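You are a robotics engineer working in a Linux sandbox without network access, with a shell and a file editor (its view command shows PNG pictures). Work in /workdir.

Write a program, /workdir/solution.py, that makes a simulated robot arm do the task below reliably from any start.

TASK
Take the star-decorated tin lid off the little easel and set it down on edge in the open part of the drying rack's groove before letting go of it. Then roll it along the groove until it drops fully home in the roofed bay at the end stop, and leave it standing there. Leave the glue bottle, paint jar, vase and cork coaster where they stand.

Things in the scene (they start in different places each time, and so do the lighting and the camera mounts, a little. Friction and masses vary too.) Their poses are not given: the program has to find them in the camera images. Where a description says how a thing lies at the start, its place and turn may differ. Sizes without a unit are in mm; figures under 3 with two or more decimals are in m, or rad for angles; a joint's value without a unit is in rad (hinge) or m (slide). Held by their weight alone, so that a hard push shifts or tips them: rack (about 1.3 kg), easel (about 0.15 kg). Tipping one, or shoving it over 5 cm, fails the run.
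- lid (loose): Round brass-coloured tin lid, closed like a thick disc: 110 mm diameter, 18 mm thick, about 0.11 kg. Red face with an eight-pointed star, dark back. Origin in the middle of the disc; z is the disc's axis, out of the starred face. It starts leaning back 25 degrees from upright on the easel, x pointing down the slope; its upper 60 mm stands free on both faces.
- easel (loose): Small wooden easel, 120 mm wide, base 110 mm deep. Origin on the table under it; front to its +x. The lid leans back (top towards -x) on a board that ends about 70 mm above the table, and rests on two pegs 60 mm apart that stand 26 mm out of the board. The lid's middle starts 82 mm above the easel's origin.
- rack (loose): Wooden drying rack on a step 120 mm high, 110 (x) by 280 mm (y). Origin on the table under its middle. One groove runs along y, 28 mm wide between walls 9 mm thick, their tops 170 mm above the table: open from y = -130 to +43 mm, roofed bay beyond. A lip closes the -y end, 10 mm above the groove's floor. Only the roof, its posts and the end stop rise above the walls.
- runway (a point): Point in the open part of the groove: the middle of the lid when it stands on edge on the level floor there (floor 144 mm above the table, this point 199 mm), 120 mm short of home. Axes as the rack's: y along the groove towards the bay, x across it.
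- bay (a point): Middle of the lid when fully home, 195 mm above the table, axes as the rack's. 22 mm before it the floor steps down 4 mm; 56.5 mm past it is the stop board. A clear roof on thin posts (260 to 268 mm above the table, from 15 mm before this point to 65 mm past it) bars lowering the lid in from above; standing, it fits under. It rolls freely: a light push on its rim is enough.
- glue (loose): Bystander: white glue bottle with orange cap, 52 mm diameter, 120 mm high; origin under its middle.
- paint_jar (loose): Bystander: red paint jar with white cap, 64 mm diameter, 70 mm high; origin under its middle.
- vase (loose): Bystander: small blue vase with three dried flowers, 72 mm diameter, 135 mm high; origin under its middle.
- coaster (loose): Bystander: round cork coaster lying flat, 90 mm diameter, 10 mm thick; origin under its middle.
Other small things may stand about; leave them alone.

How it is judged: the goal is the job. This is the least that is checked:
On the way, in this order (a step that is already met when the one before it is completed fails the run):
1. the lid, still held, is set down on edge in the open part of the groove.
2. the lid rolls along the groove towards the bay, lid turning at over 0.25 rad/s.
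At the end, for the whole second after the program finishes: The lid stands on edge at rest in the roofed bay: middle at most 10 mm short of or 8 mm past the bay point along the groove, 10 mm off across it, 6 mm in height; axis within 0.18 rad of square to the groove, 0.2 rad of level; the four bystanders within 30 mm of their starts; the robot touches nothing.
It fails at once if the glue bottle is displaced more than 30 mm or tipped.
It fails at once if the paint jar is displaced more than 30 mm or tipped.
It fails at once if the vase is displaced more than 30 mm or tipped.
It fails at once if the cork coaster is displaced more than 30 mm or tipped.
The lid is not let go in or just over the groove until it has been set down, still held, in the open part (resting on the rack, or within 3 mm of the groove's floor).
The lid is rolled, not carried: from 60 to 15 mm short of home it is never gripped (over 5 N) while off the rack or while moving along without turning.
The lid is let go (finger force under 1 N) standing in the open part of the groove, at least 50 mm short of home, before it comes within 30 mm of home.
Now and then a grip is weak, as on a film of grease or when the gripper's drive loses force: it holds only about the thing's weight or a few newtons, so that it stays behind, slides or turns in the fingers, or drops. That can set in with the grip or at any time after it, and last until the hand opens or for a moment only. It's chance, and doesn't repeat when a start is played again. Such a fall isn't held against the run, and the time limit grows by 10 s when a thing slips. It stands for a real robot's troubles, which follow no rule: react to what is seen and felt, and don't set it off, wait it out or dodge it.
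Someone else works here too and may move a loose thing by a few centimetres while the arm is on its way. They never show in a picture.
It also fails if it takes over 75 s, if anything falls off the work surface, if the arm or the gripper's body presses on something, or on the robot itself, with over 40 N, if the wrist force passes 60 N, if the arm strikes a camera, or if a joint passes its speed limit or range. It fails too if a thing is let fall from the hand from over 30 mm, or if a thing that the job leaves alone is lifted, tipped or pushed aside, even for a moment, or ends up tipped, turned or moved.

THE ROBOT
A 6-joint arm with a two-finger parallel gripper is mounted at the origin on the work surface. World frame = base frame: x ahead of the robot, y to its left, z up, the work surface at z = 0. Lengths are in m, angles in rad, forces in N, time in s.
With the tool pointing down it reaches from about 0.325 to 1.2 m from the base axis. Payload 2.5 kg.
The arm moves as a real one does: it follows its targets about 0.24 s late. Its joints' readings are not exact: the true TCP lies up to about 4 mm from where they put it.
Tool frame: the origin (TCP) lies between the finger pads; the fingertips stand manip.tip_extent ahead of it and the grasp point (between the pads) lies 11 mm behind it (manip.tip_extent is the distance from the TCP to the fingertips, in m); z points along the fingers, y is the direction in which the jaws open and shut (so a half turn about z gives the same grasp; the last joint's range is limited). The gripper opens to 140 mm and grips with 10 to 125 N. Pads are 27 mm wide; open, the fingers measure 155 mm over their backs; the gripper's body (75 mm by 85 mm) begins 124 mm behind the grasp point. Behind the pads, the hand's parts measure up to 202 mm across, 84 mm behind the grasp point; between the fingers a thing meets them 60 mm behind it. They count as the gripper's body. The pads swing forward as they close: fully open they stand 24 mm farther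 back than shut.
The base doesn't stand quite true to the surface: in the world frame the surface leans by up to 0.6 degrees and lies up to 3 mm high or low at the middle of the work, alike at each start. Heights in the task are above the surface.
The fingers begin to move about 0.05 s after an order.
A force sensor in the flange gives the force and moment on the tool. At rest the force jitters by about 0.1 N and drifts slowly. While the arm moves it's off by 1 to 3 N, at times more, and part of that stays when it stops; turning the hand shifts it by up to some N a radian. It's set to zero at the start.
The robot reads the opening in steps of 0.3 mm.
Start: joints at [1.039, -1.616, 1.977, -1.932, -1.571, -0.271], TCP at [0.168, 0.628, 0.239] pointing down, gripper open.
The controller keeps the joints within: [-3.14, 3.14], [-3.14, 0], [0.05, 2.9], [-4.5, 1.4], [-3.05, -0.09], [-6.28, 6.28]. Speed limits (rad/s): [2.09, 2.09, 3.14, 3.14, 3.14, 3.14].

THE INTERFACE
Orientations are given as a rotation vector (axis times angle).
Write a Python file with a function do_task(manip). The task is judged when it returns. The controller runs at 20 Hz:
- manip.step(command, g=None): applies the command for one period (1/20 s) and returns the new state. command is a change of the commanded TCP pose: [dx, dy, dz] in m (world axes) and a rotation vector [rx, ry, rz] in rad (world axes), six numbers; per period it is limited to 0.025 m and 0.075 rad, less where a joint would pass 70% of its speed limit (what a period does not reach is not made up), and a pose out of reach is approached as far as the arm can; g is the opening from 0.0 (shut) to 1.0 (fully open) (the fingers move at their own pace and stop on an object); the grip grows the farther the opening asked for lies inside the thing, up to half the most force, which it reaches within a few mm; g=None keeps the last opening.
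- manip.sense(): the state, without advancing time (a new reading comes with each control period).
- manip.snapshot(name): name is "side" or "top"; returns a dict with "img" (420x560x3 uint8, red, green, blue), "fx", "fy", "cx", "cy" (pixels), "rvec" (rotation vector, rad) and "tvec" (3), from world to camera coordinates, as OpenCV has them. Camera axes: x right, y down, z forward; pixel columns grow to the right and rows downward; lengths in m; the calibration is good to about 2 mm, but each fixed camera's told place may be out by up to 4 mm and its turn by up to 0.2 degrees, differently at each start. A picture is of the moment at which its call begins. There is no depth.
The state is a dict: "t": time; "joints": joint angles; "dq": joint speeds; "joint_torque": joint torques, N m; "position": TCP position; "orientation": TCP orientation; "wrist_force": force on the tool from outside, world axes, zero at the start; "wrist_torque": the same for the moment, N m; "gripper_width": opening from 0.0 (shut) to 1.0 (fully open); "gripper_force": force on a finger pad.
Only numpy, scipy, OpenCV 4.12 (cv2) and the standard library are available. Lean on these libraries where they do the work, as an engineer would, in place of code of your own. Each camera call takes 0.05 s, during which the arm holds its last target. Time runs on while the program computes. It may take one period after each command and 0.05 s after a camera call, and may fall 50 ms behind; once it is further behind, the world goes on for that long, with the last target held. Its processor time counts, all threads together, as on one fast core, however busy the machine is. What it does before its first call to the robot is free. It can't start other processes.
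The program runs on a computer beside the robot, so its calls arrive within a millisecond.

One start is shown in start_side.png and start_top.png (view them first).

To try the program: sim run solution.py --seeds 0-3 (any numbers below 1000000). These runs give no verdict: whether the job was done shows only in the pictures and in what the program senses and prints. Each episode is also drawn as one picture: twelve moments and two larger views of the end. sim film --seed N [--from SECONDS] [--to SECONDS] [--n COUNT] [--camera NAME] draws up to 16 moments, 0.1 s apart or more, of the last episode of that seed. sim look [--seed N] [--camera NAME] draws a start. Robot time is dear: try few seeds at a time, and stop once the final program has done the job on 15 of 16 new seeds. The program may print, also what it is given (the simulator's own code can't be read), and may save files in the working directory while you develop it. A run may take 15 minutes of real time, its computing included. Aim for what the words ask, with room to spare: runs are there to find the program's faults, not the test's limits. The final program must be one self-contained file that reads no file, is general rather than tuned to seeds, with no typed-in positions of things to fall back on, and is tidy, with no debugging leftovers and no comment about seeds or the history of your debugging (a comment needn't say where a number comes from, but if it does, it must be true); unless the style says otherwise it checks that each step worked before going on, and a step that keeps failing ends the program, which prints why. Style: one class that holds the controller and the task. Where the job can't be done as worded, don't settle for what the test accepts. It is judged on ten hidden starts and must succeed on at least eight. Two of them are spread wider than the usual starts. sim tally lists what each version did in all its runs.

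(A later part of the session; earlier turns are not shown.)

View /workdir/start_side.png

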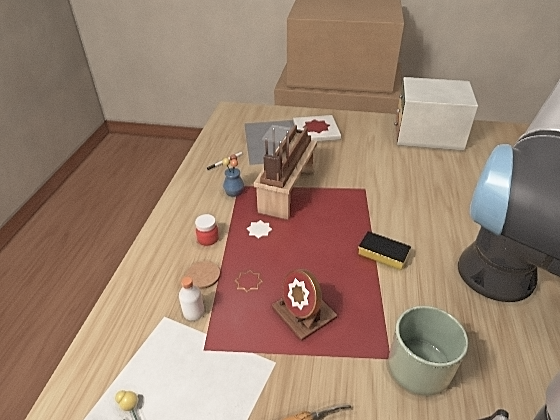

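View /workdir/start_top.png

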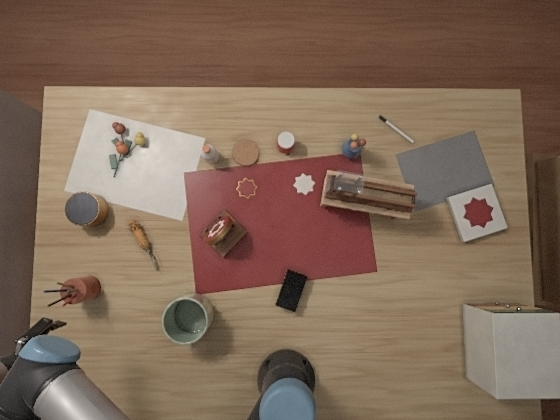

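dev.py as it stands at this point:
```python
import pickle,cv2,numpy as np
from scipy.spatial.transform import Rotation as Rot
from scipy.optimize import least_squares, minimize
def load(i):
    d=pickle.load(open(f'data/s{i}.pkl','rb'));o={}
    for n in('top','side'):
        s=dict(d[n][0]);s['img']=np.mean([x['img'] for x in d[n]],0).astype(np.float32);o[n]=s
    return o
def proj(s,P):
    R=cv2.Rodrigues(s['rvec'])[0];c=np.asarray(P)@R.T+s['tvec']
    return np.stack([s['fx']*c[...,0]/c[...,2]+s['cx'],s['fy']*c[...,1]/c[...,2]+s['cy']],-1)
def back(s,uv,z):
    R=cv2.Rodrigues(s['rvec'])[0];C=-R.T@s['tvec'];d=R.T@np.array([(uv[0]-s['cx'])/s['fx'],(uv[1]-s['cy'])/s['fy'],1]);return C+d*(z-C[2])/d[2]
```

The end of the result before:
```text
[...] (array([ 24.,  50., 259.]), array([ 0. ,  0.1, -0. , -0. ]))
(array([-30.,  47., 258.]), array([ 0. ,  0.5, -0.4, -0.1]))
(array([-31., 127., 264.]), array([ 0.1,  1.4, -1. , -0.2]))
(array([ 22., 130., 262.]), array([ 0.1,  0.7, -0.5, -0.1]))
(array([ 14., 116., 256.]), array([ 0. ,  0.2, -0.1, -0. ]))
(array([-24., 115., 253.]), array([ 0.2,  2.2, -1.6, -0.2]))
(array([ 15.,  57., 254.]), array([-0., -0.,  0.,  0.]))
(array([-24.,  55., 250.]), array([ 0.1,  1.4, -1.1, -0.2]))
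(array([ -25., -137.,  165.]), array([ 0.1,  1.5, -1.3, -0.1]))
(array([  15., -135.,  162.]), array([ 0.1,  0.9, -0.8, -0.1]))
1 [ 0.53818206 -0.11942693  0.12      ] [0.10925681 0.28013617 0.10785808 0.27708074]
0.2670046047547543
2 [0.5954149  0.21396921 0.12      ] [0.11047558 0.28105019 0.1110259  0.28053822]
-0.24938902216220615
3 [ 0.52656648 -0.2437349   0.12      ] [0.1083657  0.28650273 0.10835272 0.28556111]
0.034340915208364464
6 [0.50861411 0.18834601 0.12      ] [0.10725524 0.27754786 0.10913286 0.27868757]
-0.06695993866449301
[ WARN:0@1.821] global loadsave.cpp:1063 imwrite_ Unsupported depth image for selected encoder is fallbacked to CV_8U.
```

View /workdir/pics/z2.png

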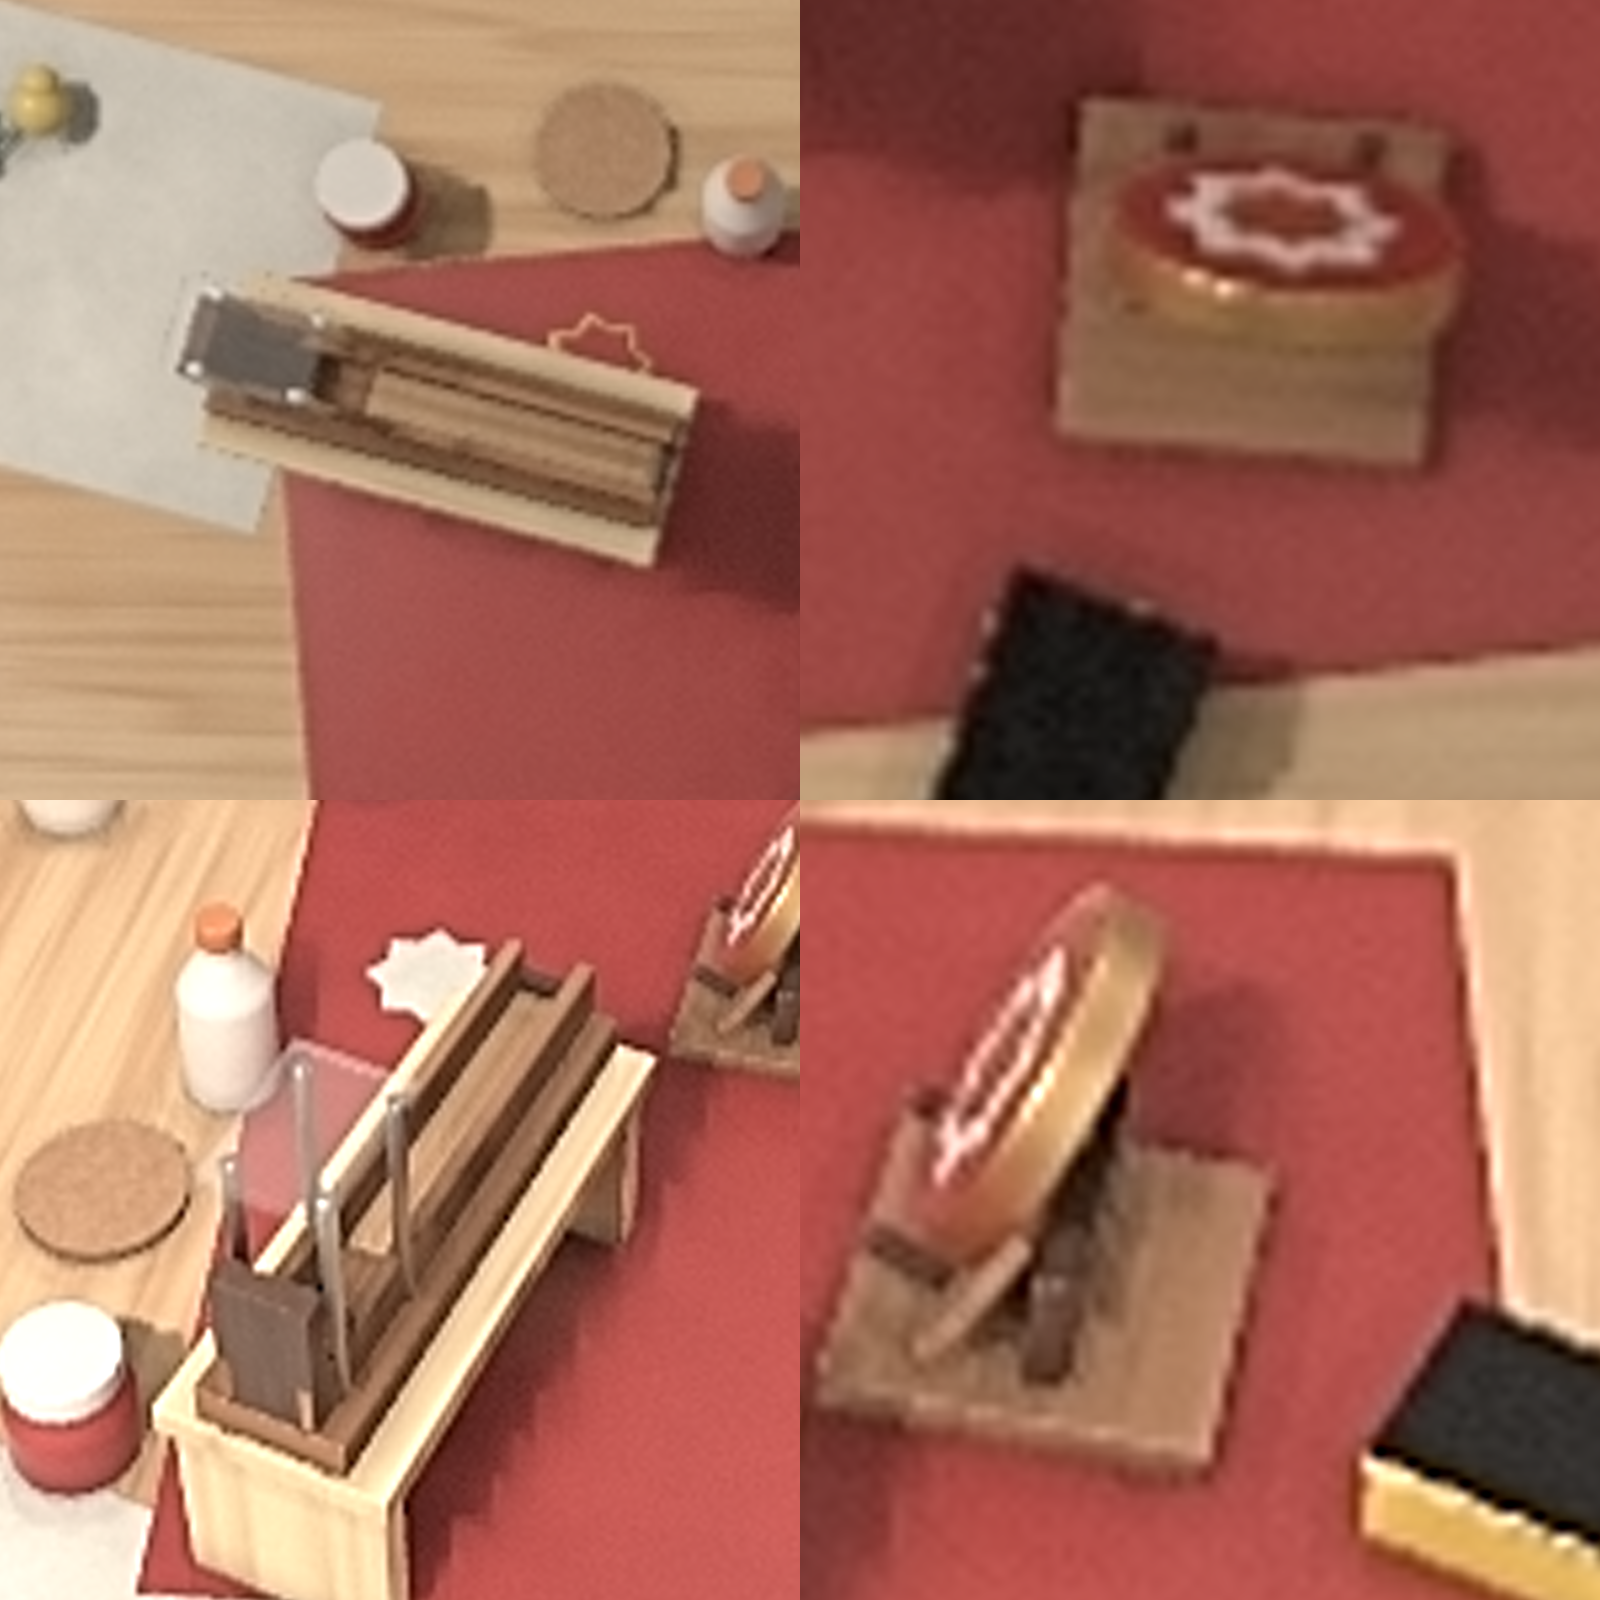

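```bash
cd /workdir; cat > em.py <<'E'
from dev import *
import itertools
def box(x,y,z0,z1,y1=None):
    pass
def box_edges(B,sp=.008):
    P=[];T=[]
    for lo,hi in B:
        for a in range(3):
            L=hi[a]-lo[a]
            if L<.015: continue
            n=max(1,int(L/sp));b,c=[k for k in range(3) if k!=a]
            for u in(lo[b],hi[b]):
                for v in(lo[c],hi[c]):
                    p=np.zeros((n,3));p[:,a]=lo[a]+(np.arange(n)+.5)/n*L;p[:,b]=u;p[:,c]=v;P.append(p);T.append(np.tile(np.eye(3)[a],(n,1)))
    return np.vstack(P),np.vstack(T)
def vis(P,eye,B):
    d=eye-P;d/=np.linalg.norm(d,axis=1)[:,None];ok=np.ones(len(P),bool)
    for lo,hi in B:
        t0=(lo-P)/d;t1=(hi-P)/d
        a=np.minimum(t0,t1).max(1);b=np.maximum(t0,t1).min(1)
        ok&=~(b>np.maximum(a,0)+1e-4)
    return ok
def tensor(img,s=.7):
    L=cv2.GaussianBlur(np.log(img+20),(0,0),s)
    gx=cv2.Scharr(L,-1,1,0)/32;gy=cv2.Scharr(L,-1,0,1)/32
    return np.dstack([(gx*gx).sum(2),(gx*gy).sum(2),(gy*gy).sum(2)])
def score(s,P,T):
    u=proj(s,P);t=proj(s,P+T*1e-3)-u;t/=np.linalg.norm(t,axis=-1,keepdims=True)
    S=cv2.remap(s['S'],u[None].astype(np.float32),None,cv2.INTER_CUBIC)[0]
    e=(S[:,0]-S[:,2])*(t[:,1]**2-t[:,0]**2)-4*S[:,1]*t[:,0]*t[:,1]
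    e=np.sqrt(np.maximum(e,0));return e/(e+.1)
def eye(s): return -cv2.Rodrigues(s['rvec'])[0].T@s['tvec']
def draw(s,P,c,w,sz=800):
    u=proj(s,np.array(c));k=sz/(2*w);M=np.array([[k,0,sz/2-k*u[0]],[0,k,sz/2-k*u[1]]])
    im=np.clip(cv2.warpAffine(s['img'],M,(sz,sz),flags=cv2.INTER_CUBIC)[...,::-1]*1.15,0,255).astype(np.uint8).copy()
    for p in proj(s,P): cv2.circle(im,tuple(np.round(M@np.r_[p,1]).astype(int)),2,(0,255,0),-1)
    return im
E
cat > t2.py <<'E'
from em import *
D=dict(slab=108,lx=50,ly0=122,ly1=134,bx=35,by0=-136,by1=136,bz=140,wy0=-136,wy1=132,sx=23,sy0=122,sy1=132,sz=215,rx=27,ry0=50,ry1=130,sty=43)
def rack(D):
    g=lambda *a:(np.array(a[0::2])/1e3,np.array(a[1::2])/1e3)
    d=type('d',(),D)
    B=[g(-55,55,-140,140,d.slab,120),g(-d.lx,d.lx,d.ly0,d.ly1,0,d.slab),g(-d.lx,d.lx,-d.ly1,-d.ly0,0,d.slab),g(-d.bx,d.bx,d.by0,d.by1,120,d.bz),
     g(14,23,d.wy0,d.wy1,d.bz,170),g(-23,-14,d.wy0,d.wy1,d.bz,170),g(-d.sx,d.sx,d.sy0,d.sy1,d.bz,d.sz),g(-14,14,-130,d.sty,140,144)]
    return B,[g(-d.rx,d.rx,d.ry0,d.ry1,260,268)]
init={0:(.538,.134,-.289),1:(.538,-.119,.267),2:(.595,.214,-.249),3:(.5266,-.2437,.034),6:(.5086,.188,-.067)}
V={k:load(k) for k in init}
for v in V.values():
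    for s in v.values(): s['S']=tensor(s['img'])
def world(s,p,D,M=None):
    B,G=rack(D);P,T=box_edges(B+G);R=Rot.from_euler('z',p[2]).as_matrix();o=np.r_[p[:2],0]
    ok=vis(P,(eye(s)-o)@R,B);return P[ok],T[ok]
def put(P,T,p):
    R=Rot.from_euler('z',p[2]).as_matrix();return P@R.T+np.r_[p[:2],0],T@R.T
poses={}
def fitposes(wide):
  for k in V:
    for n,s in V[k].items():
        p=np.array(poses.get((k,n),init[k]));P,T=world(s,p,D);f=lambda p:-score(s,*put(P,T,p)).mean()
        if wide: p=min([p+[a,b,0] for a in np.arange(-.012,.013,.002) for b in np.arange(-.014,.015,.002)],key=f)
        r=minimize(f,p,method='Nelder-Mead',options=dict(initial_simplex=p+np.vstack([np.zeros(3),np.diag([.002,.002,.01])]),xatol=1e-4));poses[k,n]=r.x
fitposes(1)
for it in range(2):
    for key in D:
        c=D[key]+np.arange(-7,8,1.);sc=[]
        for val in c:
            E=dict(D);E[key]=val;t=0
            for (k,n),p in poses.items():
                e=score(V[k][n],*put(*world(V[k][n],p,E),p));t+=(e-.3).sum()
            sc.append(t)
        D[key]=c[np.argmax(sc)]
    print({k:float(v) for k,v in D.items()});fitposes(0)
for k,p in poses.items(): print(k,p.round(4))
ims=[[draw(V[k][n],put(*world(V[k][n],poses[k,n],D),poses[k,n])[0],(*init[k][:2],.14),70) for n in('top','side')] for k in(0,2)]
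cv2.imwrite('pics/o.png',np.vstack([np.hstack(r) for r in ims]))
E
python3 t2.py
```

View /workdir/pics/o.png

```text
{'slab': 112.0, 'lx': 50.0, 'ly0': 122.0, 'ly1': 130.0, 'bx': 36.0, 'by0': -139.0, 'by1': 134.0, 'bz': 144.0, 'wy0': -135.0, 'wy1': 137.0, 'sx': 23.0, 'sy0': 124.0, 'sy1': 134.0, 'sz': 216.0, 'rx': 28.0, 'ry0': 50.0, 'ry1': 130.0, 'sty': 43.0}
{'slab': 112.0, 'lx': 51.0, 'ly0': 122.0, 'ly1': 130.0, 'bx': 36.0, 'by0': -139.0, 'by1': 134.0, 'bz': 144.0, 'wy0': -135.0, 'wy1': 134.0, 'sx': 23.0, 'sy0': 118.0, 'sy1': 134.0, 'sz': 212.0, 'rx': 28.0, 'ry0': 50.0, 'ry1': 130.0, 'sty': 42.0}
(0, 'top') [ 0.5368  0.1362 -0.2891]
(0, 'side') [ 0.5314  0.1412 -0.2864]
(1, 'top') [ 0.5372 -0.1189  0.2683]
(1, 'side') [ 0.5397 -0.1208  0.2668]
(2, 'top') [ 0.5937  0.2147 -0.2406]
(2, 'side') [ 0.5948  0.2258 -0.242 ]
(3, 'top') [ 0.5292 -0.2408  0.0579]
(3, 'side') [ 0.5263 -0.2409  0.0464]
(6, 'top') [ 0.5087  0.1912 -0.069 ]
(6, 'side') [ 0.5101  0.1986 -0.0792]
```

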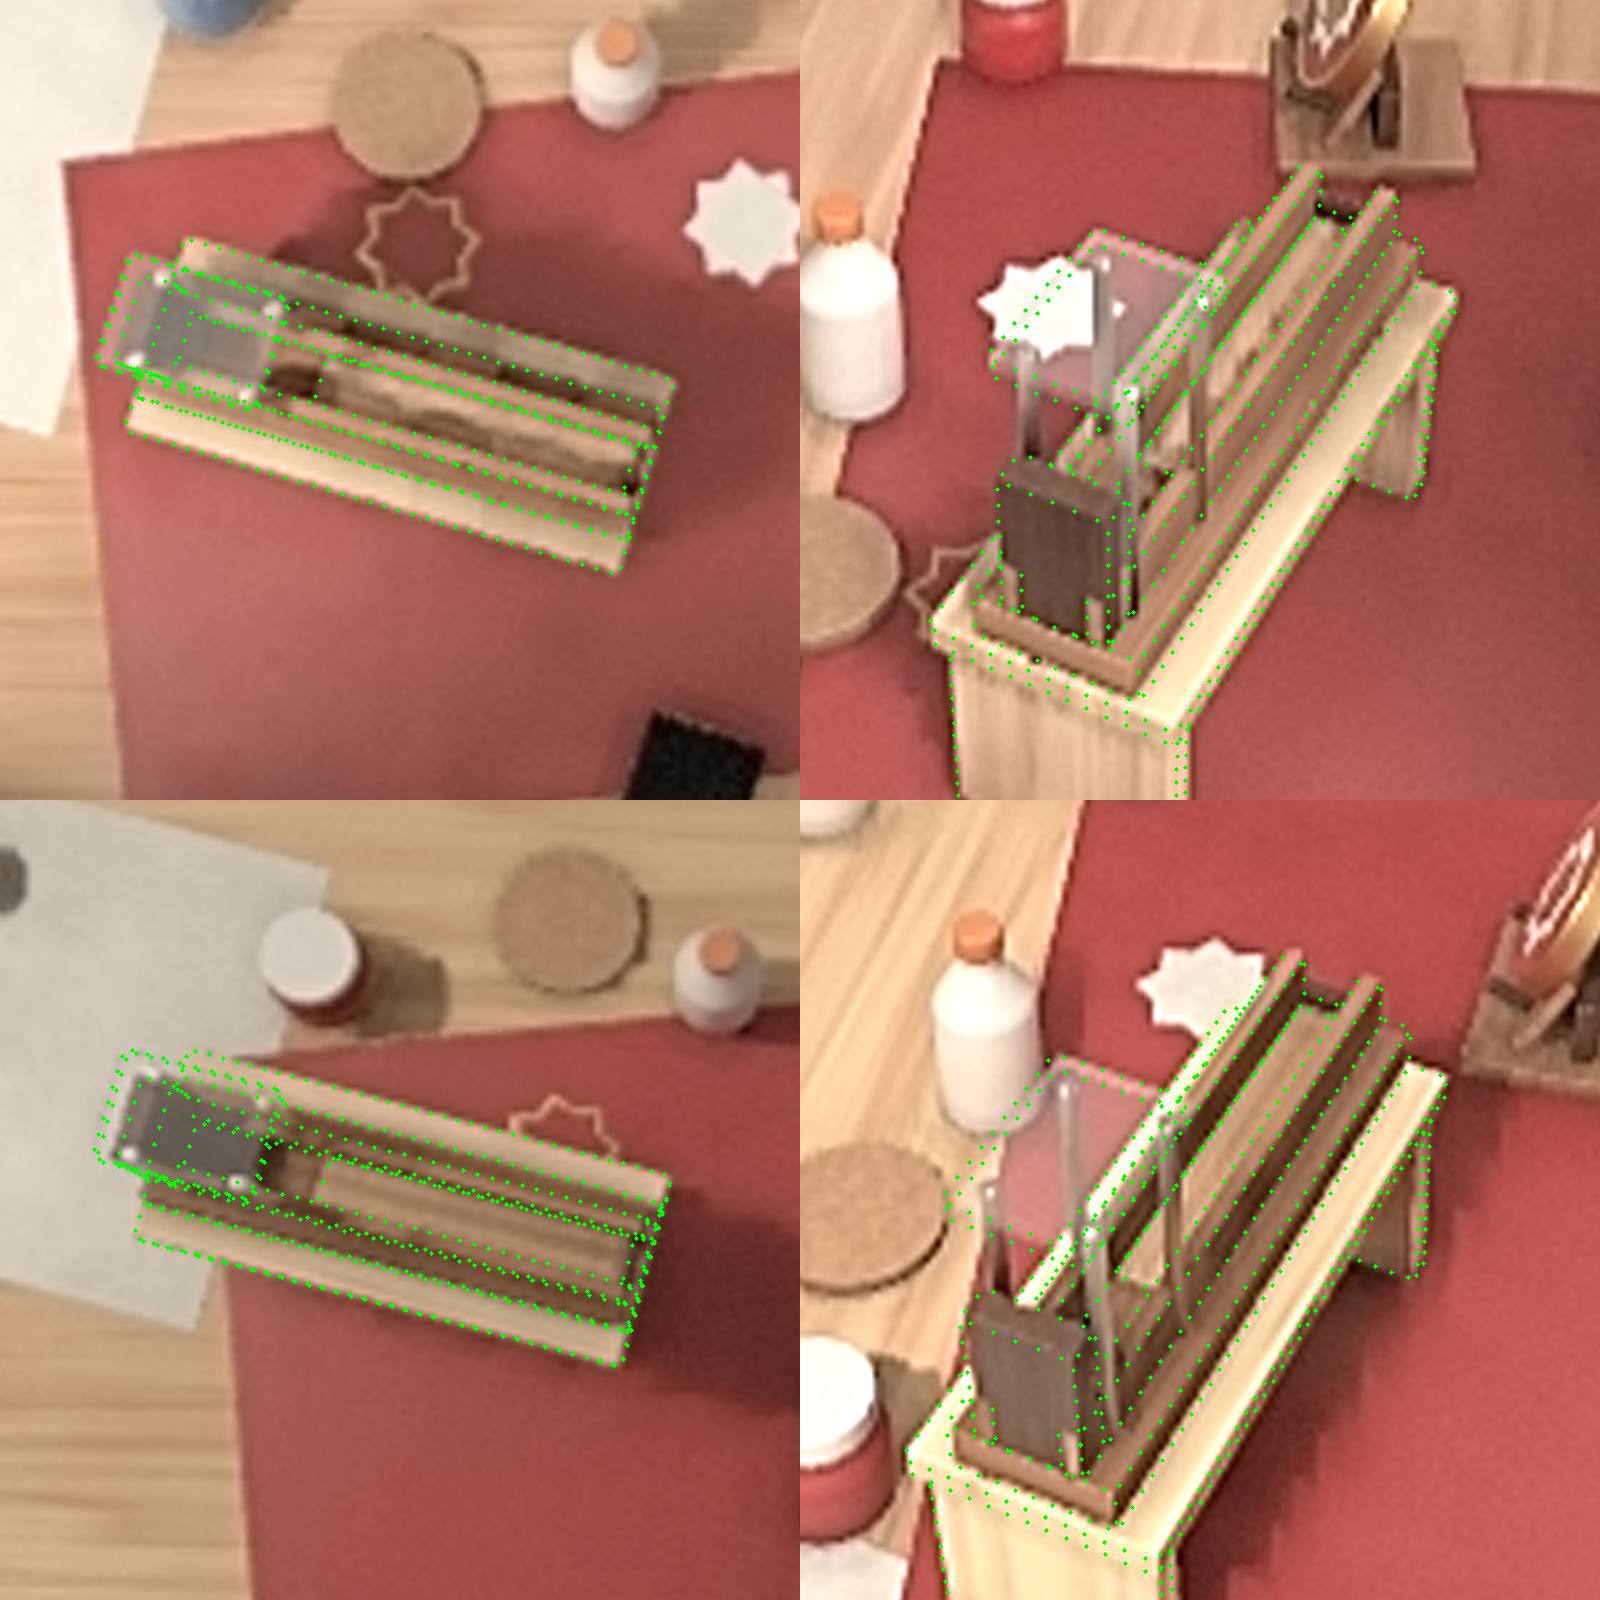

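```bash
cd /workdir; python3 - <<'E'
import re
s=open('em.py').read()
s=s.replace("L=cv2.GaussianBlur(np.log(img+20),(0,0),s)","L=cv2.GaussianBlur(img,(0,0),s)").replace("(gy*gy).sum(2)])","(gy*gy).sum(2)])/(cv2.GaussianBlur(img.mean(2),(0,0),4)[...,None]+20)**2")
open('em.py','w').write(s)
E
cat > t3.py <<'E'
from em import *
def T_(p,k): return ((p[0]-840*(k%2)+.5)/3-.5+160,(p[1]-630*(k//2%2)+.5)/3-.5+110)
c0={0:((617,338),.15),1:((1036,243),-.45),2:((457,1021),-.05),3:((1122,927),-.7),4:((575,397),-.17),5:((1151,268),-.58),6:((565,979),.04),7:((1053,950),0)}
V={k:load(k) for k in c0}
for v in V.values():
    for s in v.values(): s['S']=tensor(s['img'])
D=dict(x0=-60,x1=50,h=8,w=60,px0=-20,px1=-10,pw=50,ph=50)
a=np.radians(25);RL=np.array([[np.sin(a),0,np.cos(a)],[0,1,0],[-np.cos(a),0,np.sin(a)]]);C=np.array([0,0,.082])
def dishit(P,e):
    P=(P-C)@RL;e=(e-C)@RL;d=e-P;d/=np.linalg.norm(d,axis=1)[:,None]
    Q=P[:,None]+d[:,None]*np.arange(.002,.2,.002)[:,None]
    return ((abs(Q[...,2])<.0088)&(np.hypot(Q[...,0],Q[...,1])<.0548)).any(1)
def model(s,p,D):
    R=Rot.from_euler('z',p[2]).as_matrix();e=(eye(s)-np.r_[p[:2],0])@R
    g=lambda *a:(np.array(a[0::2])/1e3,np.array(a[1::2])/1e3);d=type('d',(),D)
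    B=[g(d.x0,d.x1,-d.w,d.w,0,d.h),g(d.px0,d.px1,-d.pw,d.pw,d.h,d.ph)]
    P,T=box_edges(B);t=np.linspace(0,2*np.pi,60,endpoint=False)
    for z in(.009,-.009):
        P=np.vstack([P,np.c_[.055*np.cos(t),.055*np.sin(t),z+0*t]@RL.T+C]);T=np.vstack([T,np.c_[-np.sin(t),np.cos(t),0*t]@RL.T])
    ok=vis(P,e,B)&~dishit(P,e);return P[ok],T[ok]
def put(P,T,p):
    R=Rot.from_euler('z',p[2]).as_matrix();return P@R.T+np.r_[p[:2],0],T@R.T
poses={}
def fit(wide):
  for k,(uv,yaw) in c0.items():
    X=back(V[k]['top'],T_(uv,k),.086)
    for n,s in V[k].items():
        p=poses.get((k,n),np.array([X[0]-.008*np.cos(yaw),X[1]-.008*np.sin(yaw),yaw]));P,T=model(s,p,D)
        if wide: m=np.linalg.norm(P-C,axis=1)<.056;P,T=P[m],T[m]
        f=lambda p:-score(s,*put(P,T,p)).mean()
        if wide: p=min([p+[a,b,0] for a in np.arange(-.008,.009,.002) for b in np.arange(-.01,.011,.002)],key=f)
        poses[k,n]=minimize(f,p,method='Nelder-Mead',options=dict(initial_simplex=p+np.vstack([np.zeros(3),np.diag([.002,.002,.02])]),xatol=1e-4)).x
fit(1)
for it in range(3):
    for key in D:
        c=D[key]+np.arange(-12,13,1.)*(1 if it==0 else .5);c=c[c>1] if key=='h' else c;sc=[]
        for val in c:
            E=dict(D);E[key]=val;sc.append(sum((score(V[k][n],*put(*model(V[k][n],p,E),p))-.3).sum() for (k,n),p in poses.items()))
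        D[key]=c[np.argmax(sc)]
    print({k:float(v) for k,v in D.items()});fit(0)
for k,p in poses.items(): print(k,p.round(4))
ims=[draw(V[k][n],put(*model(V[k][n],poses[k,n],D),poses[k,n])[0],(*poses[k,n][:2],.05),38,530) for k in(2,5,7) for n in('top','side')]
fs=[]
for k in c0:
    g=np.mgrid[-60:61,-60:61].transpose(1,2,0)/1e3;P=np.dstack([g,g[...,0]*0+.009]).reshape(-1,3)@RL.T+C
    u=proj(V[k]['top'],put(P,P,poses[k,'top'])[0]).reshape(121,121,2).astype(np.float32);fs.append(cv2.remap(V[k]['top']['img'],u,None,cv2.INTER_CUBIC))
f=[cv2.resize(np.clip(x[...,::-1]*1.2,0,255).astype(np.uint8),(530,530)) for x in(np.mean(fs,0),fs[2],fs[7])]
cv2.imwrite('pics/o.png',np.vstack([np.hstack(ims[0::2]),np.hstack(ims[1::2]),np.hstack(f)]))
q=np.array([ 1.03900773, -1.61629725,  1.97740404, -1.93189887, -1.57080375,-0.27099332])
M=np.diag([-1.,-1,1,1])
for qi,d,a,al in zip(q,[.1807,0,0,.17415,.11985,.11655],[0,-.6127,-.57155,0,0,0],[np.pi/2,0,0,np.pi/2,-np.pi/2,0]):
    A=np.eye(4);A[:3,:3]=Rot.from_euler('ZX',[qi,al]).as_matrix();A[:3,3]=[a*np.cos(qi),a*np.sin(qi),d];M=M@A;print(M[:3,3])
print(M[:3,:3],Rot.from_rotvec([2.49142582e+00,  1.91372635e+00,0]).as_matrix())
E
python3 t3.py
```

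View /workdir/pics/o.png

```text
{'x0': -64.0, 'x1': 44.0, 'h': 11.0, 'w': 60.0, 'px0': -22.0, 'px1': -22.0, 'pw': 44.0, 'ph': 52.0}
{'x0': -64.0, 'x1': 44.0, 'h': 11.0, 'w': 60.0, 'px0': -22.0, 'px1': -22.0, 'pw': 44.0, 'ph': 52.0}
{'x0': -64.0, 'x1': 44.0, 'h': 11.0, 'w': 60.0, 'px0': -22.0, 'px1': -22.0, 'pw': 44.0, 'ph': 52.0}
(0, 'top') [ 0.522  -0.2466  0.1839]
(0, 'side') [ 0.5165 -0.2517  0.1611]
(1, 'top') [ 0.6232  0.2123 -0.4727]
(1, 'side') [ 0.6322  0.2165 -0.442 ]
(2, 'top') [ 0.4682 -0.0831 -0.067 ]
(2, 'side') [ 0.4688 -0.0765 -0.0467]
(3, 'top') [ 0.5447  0.1409 -0.6915]
(3, 'side') [ 0.5442  0.1464 -0.6653]
(4, 'top') [ 0.4631 -0.1906 -0.1867]
(4, 'side') [ 0.4673 -0.1848 -0.2066]
(5, 'top') [ 0.5866  0.0853 -0.5883]
(5, 'side') [ 0.5874  0.0883 -0.5938]
(6, 'top') [ 0.5155 -0.2025  0.1446]
(6, 'side') [ 0.5157 -0.1998  0.1237]
(7, 'top') [0.5281 0.2007 0.0085]
(7, 'side') [0.5317 0.2099 0.0552]
[0.     0.     0.1807]
[-0.01413159 -0.02402016  0.79276586]
[0.25699606 0.4368288  0.59083161]
[0.10689591 0.52513604 0.59083161]
[0.16766894 0.62843493 0.5908311 ]
[0.16766944 0.62843407 0.4742811 ]
[[ 9.66185222e-01 -2.57849018e-01  4.24462489e-06]
 [-2.57849018e-01 -9.66185222e-01 -7.42444614e-06]
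 [ 6.01547999e-06  6.07891778e-06 -1.00000000e+00]] [[ 2.57849018e-01  9.66185222e-01  5.16184463e-06]
 [ 9.66185222e-01 -2.57849018e-01 -6.72005848e-06]
 [-5.16184463e-06  6.72005848e-06 -1.00000000e+00]]
```

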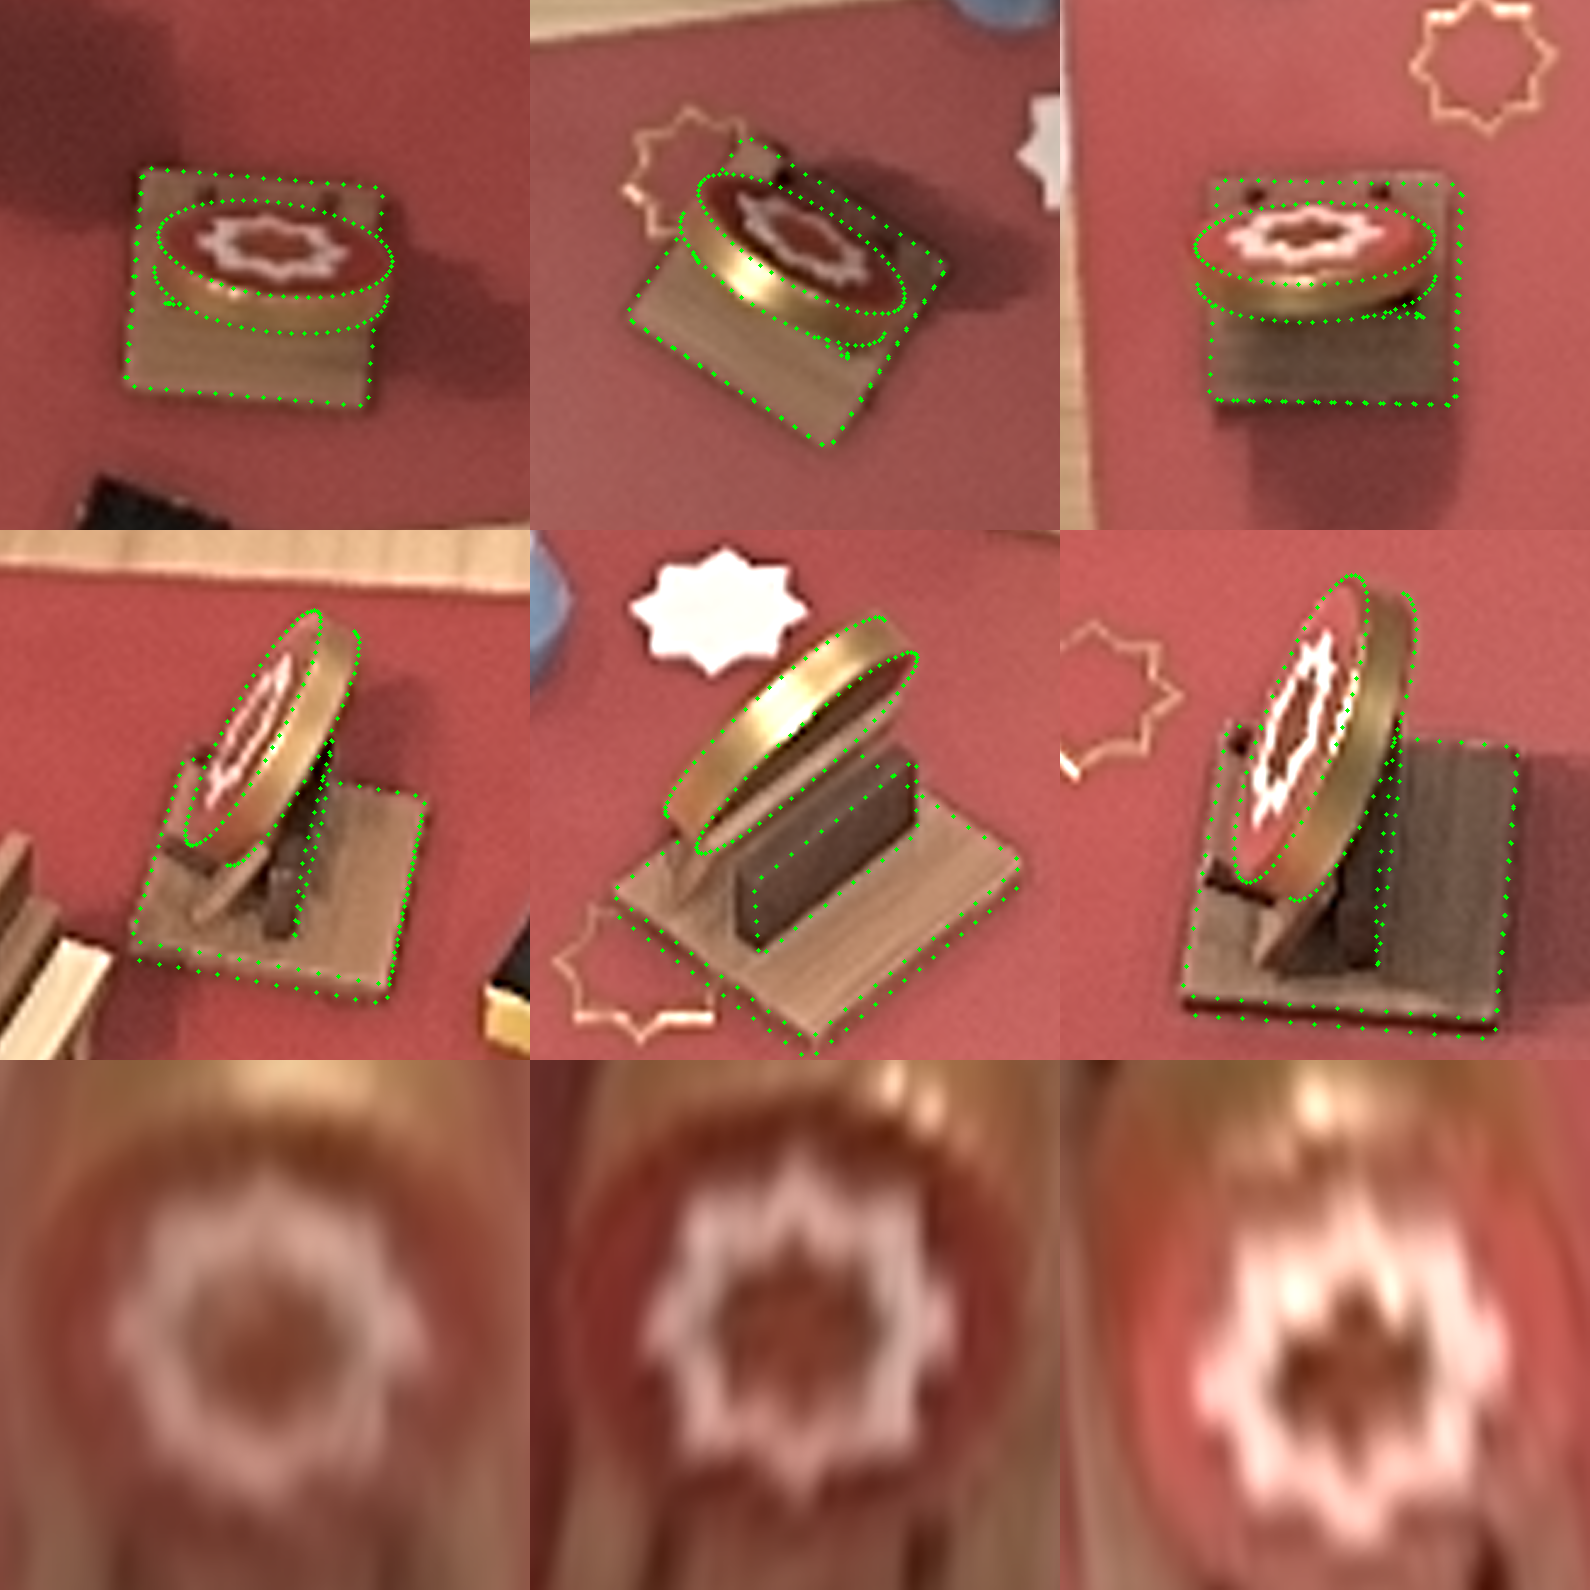

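```bash
cd /workdir; cat > head.py <<'E'
"""Take the tin lid off its easel, stand it in the rack's groove and roll it home.

Things are found by matching their edges, known from simple solid models, to both camera pictures.
Poses are 4x4 matrices; lengths are in m except where a model is written down in mm.
"""
import cv2
import numpy as np
from scipy.ndimage import maximum_filter
from scipy.optimize import least_squares, minimize
from scipy.spatial.transform import Rotation

cv2.setNumThreads(1)

X, Y, Z = np.eye(3)
DT = 0.05

LID_R, LID_HALF = 0.055, 0.009
STAR_RADII = (0.0195, 0.032)        # mean inner and outer radius of the white star
LEAN = np.radians(25)

# Places on the rack, in its own frame.
BAY_Y, BAY_Z = 0.065, 0.195
RUNWAY_Y, RUNWAY_Z = -0.055, 0.199
WALL_TOP = 0.170

JAW_SPAN = 0.140
GRASP_BACK = 0.011                  # the grasp point lies this far behind the TCP
# Denavit-Hartenberg rows (d, a, alpha) of the arm, and the distance from its flange to the TCP.
DH = ((0.1807, 0, np.pi / 2), (0, -0.6127, 0), (0, -0.57155, 0),
      (0.17415, 0, np.pi / 2), (0.11985, 0, -np.pi / 2), (0.11655, 0, 0))
TOOL_LENGTH = 0.235


def pose(position=(0, 0, 0), rotvec=(0, 0, 0)):
    matrix = np.eye(4)
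    matrix[:3, :3] = cv2.Rodrigues(np.array(rotvec, float))[0]
    matrix[:3, 3] = position
    return matrix


def frame(position, y_axis, z_axis):
    matrix = pose(position)
    matrix[:3, :3] = np.column_stack([np.cross(y_axis, z_axis), y_axis, z_axis])
    return matrix


def shifted(matrix, offset):
    return pose(offset) @ matrix


def apply(matrix, points):
    return np.asarray(points) @ matrix[:3, :3].T + matrix[:3, 3]


def unit(vector):
    return vector / np.linalg.norm(vector, axis=-1, keepdims=True)


def turn_between(start, end):
    return Rotation.from_matrix(end[:3, :3] @ start[:3, :3].T).as_rotvec()


def yaw_of(matrix):
    return np.arctan2(matrix[1, 0], matrix[0, 0])


# A solid is (pose, half sizes, is_cylinder); a model is (edge points, edge directions, solids).

def block(x0, x1, y0, y1, z0, z1, place=np.eye(4)):
    low, high = np.array([x0, y0, z0]) / 1000, np.array([x1, y1, z1]) / 1000
    return place @ pose((low + high) / 2), (high - low) / 2, False


def rod(start, end, radius):
    axis = unit(end - start)
    side = unit(np.cross(axis, np.eye(3)[np.argmin(abs(axis))]))
    half = np.array([radius, radius, np.linalg.norm(end - start) / 2])
    return frame((start + end) / 2, side, axis), half, True


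def placed(matrix, solids):
    return [(matrix @ place, half, is_cylinder) for place, half, is_cylinder in solids]


def block_edges(solid, spacing=0.008):
    place, half, _ = solid
    for axis in np.flatnonzero(half > spacing):
        count = int(2 * half[axis] / spacing)
        for signs in ((1, 1), (1, -1), (-1, 1), (-1, -1)):
            points = np.tile(np.insert(signs, axis, 0) * half, (count, 1))
            points[:, axis] = ((np.arange(count) + 0.5) / count * 2 - 1) * half[axis]
            yield apply(place, points), np.tile(place[:3, axis], (count, 1))


def circle_edge(place, radius, height, spacing=0.005):
    angle = np.linspace(0, 2 * np.pi, int(2 * np.pi * radius / spacing), endpoint=False)
    points = np.column_stack([radius * np.cos(angle), radius * np.sin(angle), np.full_like(angle, height)])
    return apply(place, points), np.column_stack([-np.sin(angle), np.cos(angle), 0 * angle]) @ place[:3, :3].T


def make_model(blocks=(), clear_blocks=(), lid_at=None):
    edges = [edge for solid in (*blocks, *clear_blocks) for edge in block_edges(solid)]
    solids = list(blocks)
    if lid_at is not None:
        edges += [circle_edge(lid_at, LID_R, height) for height in (LID_HALF, -LID_HALF)]
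        edges += [circle_edge(lid_at, radius, LID_HALF) for radius in STAR_RADII]
        solids.append((lid_at, np.array([LID_R, LID_R, LID_HALF]), True))
    return np.vstack([e[0] for e in edges]), np.vstack([e[1] for e in edges]), solids


def in_sight(points, eye, solids):
    """Which points can be seen from the eye past the solids."""
    seen = np.ones(len(points), bool)
    for place, half, is_cylinder in solids:
        start = (points - place[:3, 3]) @ place[:3, :3]
        ray = unit(eye - points) @ place[:3, :3] + 1e-9
        low, high = (-half - start) / ray, (half - start) / ray
        enter, leave = np.minimum(low, high).max(1), np.maximum(low, high).min(1)
        if is_cylinder:
            a = (ray[:, :2] ** 2).sum(1)
            b = (ray[:, :2] * start[:, :2]).sum(1)
            root = np.sqrt(np.maximum(b * b - a * ((start[:, :2] ** 2).sum(1) - half[0] ** 2), 0))
            enter, leave = np.maximum(enter, (-b - root) / a), np.minimum(leave, (-b + root) / a)
        seen &= leave < np.maximum(enter, 0) + 1e-4
    return seen


def arm_frames(joints):
    """Frames of the six links, then the TCP."""
    frames = [pose(rotvec=np.pi * Z)]
    for angle, (d, a, alpha) in zip(joints, DH):
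        frames.append(frames[-1] @ pose(d * Z, angle * Z) @ pose(a * X, alpha * X))
    return frames[1:] + [frames[-1] @ pose(TOOL_LENGTH * Z, -np.pi / 2 * Z)]


LID_ON_EASEL = pose((0, 0, 0.082), (np.pi / 2 - LEAN) * Y)
EASEL_BLOCKS = [block(-65, 45, -60, 60, 0, 10), block(-22, -12, -45, 45, 10, 52),
                block(5, 70, -45, 45, -16, -9, LID_ON_EASEL)]
LID = make_model(lid_at=np.eye(4))
EASEL = make_model(EASEL_BLOCKS)
LOADED_EASEL = make_model(EASEL_BLOCKS, lid_at=LID_ON_EASEL)
ROOF = block(-28, 28, 50, 130, 260, 268)
RACK = make_model([block(-55, 55, -140, 140, 111, 120),                                      # step
                   block(-50, 50, 122, 131, 0, 111), block(-50, 50, -131, -122, 0, 111),     # legs
                   block(-36, 36, -136, 134, 120, 140), block(-14, 14, -130, 43, 140, 144),  # floor
                   block(14, 23, -135, 134, 140, 170), block(-23, -14, -135, 134, 140, 170),  # walls
                   block(-23, 23, 121.5, 134, 140, 214)],                                    # end stop
                  [ROOF])


# A view is a dict: "P" the 3x4 projection, "eye" the camera's place, "tensor" the colour gradient's
# structure tensor and "hiders" the solids of the robot.

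def gradient_tensor(image):
    lab = cv2.cvtColor(image / 255, cv2.COLOR_RGB2Lab)
    smooth = cv2.GaussianBlur(lab, (0, 0), 0.7) * np.float32([1, 1.5, 1.5])
    gx, gy = cv2.Scharr(smooth, -1, 1, 0, scale=1 / 32), cv2.Scharr(smooth, -1, 0, 1, scale=1 / 32)
    level = cv2.GaussianBlur(lab[..., 0], (0, 0), 4) + 10
    total = np.ones((1, 3), np.float32)
    return cv2.merge([cv2.transform(gx * gx - gy * gy, total) / level ** 2,
                      cv2.transform(2 * gx * gy, total) / level ** 2])


def edge_strength(tensor, direction):
    """0..1: how clearly the picture has an edge that runs in this direction."""
    u, v = direction[..., 0], direction[..., 1]
    across = np.sqrt(np.maximum(tensor[..., 0] * (v * v - u * u) - 2 * tensor[..., 1] * u * v, 0))
    return across / (across + 0.06)


def project(view, points):
    image = points @ view["P"][:, :3].T + view["P"][:, 3]
    return image[..., :2] / image[..., 2:]


def visible_edges(view, model, place, hiders=()):
    points, directions, solids = model
    seen = in_sight(apply(place, points), view["eye"], [*placed(place, solids), *view["hiders"], *hiders])
    return points[seen], directions[seen]


def project_edges(view, edges, place):
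    points = apply(place, edges[0])
    pixels = project(view, points)
    return pixels, unit(project(view, points + 1e-3 * edges[1] @ place[:3, :3].T) - pixels)


def match(views, edge_sets, place):
    """Mean edge strength under a model's visible edges."""
    total = count = 0
    for view, edges in zip(views, edge_sets):
        if len(edges[0]):
            pixels, directions = project_edges(view, edges, place)
            tensor = cv2.remap(view["tensor"], np.float32(pixels[None]), None, cv2.INTER_CUBIC)[0]
            total += edge_strength(tensor, directions).sum()
            count += len(pixels)
    return total / max(count, 30)


def refine(views, model, place, free, hiders=()):
    """Polish a pose along the free ones of its own axes (0-2 shifts, 3-5 turns); gives (score, pose)."""
    edge_sets = [visible_edges(view, model, place, hiders) for view in views]
    steps = np.diag([0.003] * 3 + [0.03] * 3)[list(free)]

    def moved(amounts):
        return place @ pose(*(amounts @ steps).reshape(2, 3))

    simplex = np.vstack([np.zeros(len(steps)), np.eye(len(steps))])
    result = minimize(lambda amounts: -match(views, edge_sets, moved(amounts)), simplex[0], method="Nelder-Mead",
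                      options={"initial_simplex": simplex, "xatol": 0.05, "fatol": 1e-3})
    return -result.fun, moved(result.x)


def sweep(views, model, attitudes, centre, reach, count, hiders=()):
    """The best few poses of a model slid level over a grid round the centre, in each given attitude."""
    cell, bins, margin = 0.004, 8, 42
    size = 2 * np.round(np.array(reach) / cell).astype(int) + 1
    corner = np.array(centre) - (size // 2 + margin) * cell
    scores = np.zeros((len(attitudes), size[1], size[0]), np.float32)
    totals = np.zeros(len(attitudes))
    for view in views:
        headings = [np.float32([np.cos(a), np.sin(a)]) for a in np.arange(bins) * np.pi / bins]
        strengths = [cv2.GaussianBlur(edge_strength(view["tensor"], h), (0, 0), 0.8) for h in headings]
        planes = {}
        for k, attitude in enumerate(attitudes):
            place = shifted(attitude, (*centre, 0))
            edges = visible_edges(view, model, place, hiders)
            directions = project_edges(view, edges, place)[1]
            points = apply(attitude, edges[0])
            keys = zip(np.round(points[:, 2] / cell).astype(int).tolist(),
                       (np.round(np.arctan2(*directions.T[::-1]) / np.pi * bins).astype(int) % bins).tolist())
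            for key, (i, j) in zip(keys, (np.round(points[:, :2] / cell).astype(int) + margin).tolist()):
                if key not in planes:
                    grid = np.array([[cell, 0, corner[0]], [0, cell, corner[1]], [0, 0, key[0] * cell], [0, 0, 1]])
                    planes[key] = cv2.warpPerspective(strengths[key[1]], view["P"] @ grid, tuple(size + 2 * margin),
                                                      flags=cv2.INTER_LINEAR | cv2.WARP_INVERSE_MAP)
                scores[k] += planes[key][j:j + size[1], i:i + size[0]]
            totals[k] += len(points)
    scores /= np.maximum(totals, 30)[:, None, None]
    peaks = np.argwhere(scores == maximum_filter(scores, (3, 5, 5)))
    peaks = peaks[np.argsort(-scores[tuple(peaks.T)])[:count]]
    return [shifted(attitudes[k], (*(corner + (np.array([i, j]) + margin) * cell), 0)) for k, j, i in peaks]


def best(fits):
    return max(fits, key=lambda fit: fit[0])


def find_near(views, model, place, reach=0.07, turn=0.36, hiders=()):
    """Find a thing that stands on the table near a former pose of it; gives (score, pose)."""
    attitudes = [pose(rotvec=(yaw_of(place) + a) * Z) for a in np.arange(-turn, turn + 0.01, 0.04)]
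    starts = sweep(views, model, attitudes, place[:2, 3], (reach, reach), 2, hiders)
    return best(refine(views, model, start, (0, 1, 5), hiders) for start in starts)


def find_anywhere(views, model):
    """Find a thing that stands anywhere on the table before the robot; gives (score, pose)."""
    attitudes = [pose(rotvec=a * Z) for a in np.radians(np.arange(0, 360, 4))]
    starts = sweep(views[:1], model, attitudes, (0.55, 0), (0.3, 0.5), 12)
    fits = [refine(views[:1], model, start, (0, 1, 5))[1] for start in starts]
    fits = [(refine(views[:1], model, fit, (0, 1, 5))[0] + refine(views[1:], model, fit, (0, 1, 5))[0], fit)
            for fit in fits]
    return find_near(views, model, best(fits)[1], 0.02, 0.08)
E
cat > t4.py <<'E'
from head import *
import dev,time,sys,glob
def mk(s):
    K=np.array([[s['fx'],0,s['cx']],[0,s['fy'],s['cy']],[0,0,1]]);T=pose(s['tvec'],s['rvec'])
    return dict(P=K@T[:3],eye=np.linalg.inv(T)[:3,3],tensor=gradient_tensor(s['img']),hiders=[],img=s['img'])
if __name__=='__main__':
  for k in range(8):
    d=dev.load(k);V=[mk(d['top']),mk(d['side'])]
    for name,M in(('rack',RACK),('easel',LOADED_EASEL)):
        t=time.process_time();s,T=find_anywhere(V,M);t1=time.process_time()-t
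        t=time.process_time();find_near(V,M,T);t2=time.process_time()-t
        per=[find_near([v],M,T,.02,.08) for v in V]
        print(k,name,round(s,2),T[:2,3].round(4),round(yaw_of(T),3),'t %.2f %.2f'%(t1,t2),[(round(float(a),2),((b-T)[:2,3]*1e3).round(1).tolist(),round(float(yaw_of(b)-yaw_of(T)),3)) for a,b in per])
E
OMP_NUM_THREADS=1 OPENBLAS_NUM_THREADS=1 python3 t4.py
```

```text
0 rack 0.47 [0.5342 0.1375] -0.29 t 2.17 0.26 [(0.56, [2.5, -1.9], -0.002), (0.56, [-2.7, 2.3], 0.003)]
0 easel 0.55 [ 0.5203 -0.2512] 0.209 t 1.70 0.19 [(0.59, [5.3, -3.5], 0.023), (0.61, [-0.9, 0.8], 0.0)]
1 rack 0.55 [ 0.5383 -0.1203] 0.265 t 1.80 0.26 [(0.56, [-0.5, 0.8], 0.009), (0.56, [0.4, -1.7], -0.006)]
1 easel 0.57 [0.6314 0.2188] -0.432 t 1.56 0.18 [(0.57, [-0.4, 2.1], -0.012), (0.62, [0.9, -1.6], 0.005)]
2 rack 0.56 [0.5943 0.2207] -0.243 t 1.75 0.26 [(0.54, [0.3, -4.6], -0.007), (0.62, [-0.0, 1.8], 0.001)]
2 easel 0.62 [ 0.4683 -0.0807] -0.05 t 1.50 0.19 [(0.64, [-0.2, -1.7], -0.026), (0.63, [1.3, 3.8], 0.004)]
3 rack 0.53 [ 0.5281 -0.2427] 0.049 t 1.69 0.26 [(0.55, [1.0, 1.4], 0.007), (0.53, [-0.3, -1.0], -0.003)]
3 easel 0.63 [0.5437 0.1415] -0.691 t 1.38 0.18 [(0.65, [0.4, -2.0], 0.001), (0.64, [-0.5, 2.6], 0.024)]
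4 rack 0.48 [0.6452 0.1863] -0.254 t 1.72 0.27 [(0.52, [0.3, -0.2], -0.003), (0.5, [2.0, 10.1], 0.005)]
4 easel 0.56 [ 0.4654 -0.1879] -0.19 t 1.49 0.19 [(0.65, [-1.1, -1.8], 0.014), (0.52, [1.2, 2.8], -0.003)]
5 rack 0.48 [ 0.4773 -0.2622] -0.135 t 1.69 0.26 [(0.5, [-0.5, -1.5], 0.008), (0.47, [0.0, 0.0], 0.0)]
5 easel 0.61 [0.5869 0.0844] -0.588 t 1.47 0.18 [(0.63, [0.4, -0.5], 0.001), (0.62, [0.6, 3.1], -0.002)]
6 rack 0.51 [0.5099 0.1926] -0.079 t 1.71 0.25 [(0.48, [-1.1, -1.7], 0.008), (0.57, [0.5, 3.1], -0.002)]
6 easel 0.6 [ 0.5164 -0.2019] 0.122 t 1.37 0.19 [(0.62, [-0.2, -0.2], 0.008), (0.59, [0.2, 3.1], 0.006)]
7 rack 0.49 [ 0.3947 -0.2458] -0.165 t 1.76 0.27 [(0.5, [-0.7, 0.0], -0.002), (0.48, [1.2, 0.4], 0.004)]
7 easel 0.62 [0.5324 0.2068] 0.041 t 1.48 0.19 [(0.61, [-1.6, -1.6], 0.009), (0.66, [1.1, 2.4], 0.027)]
```

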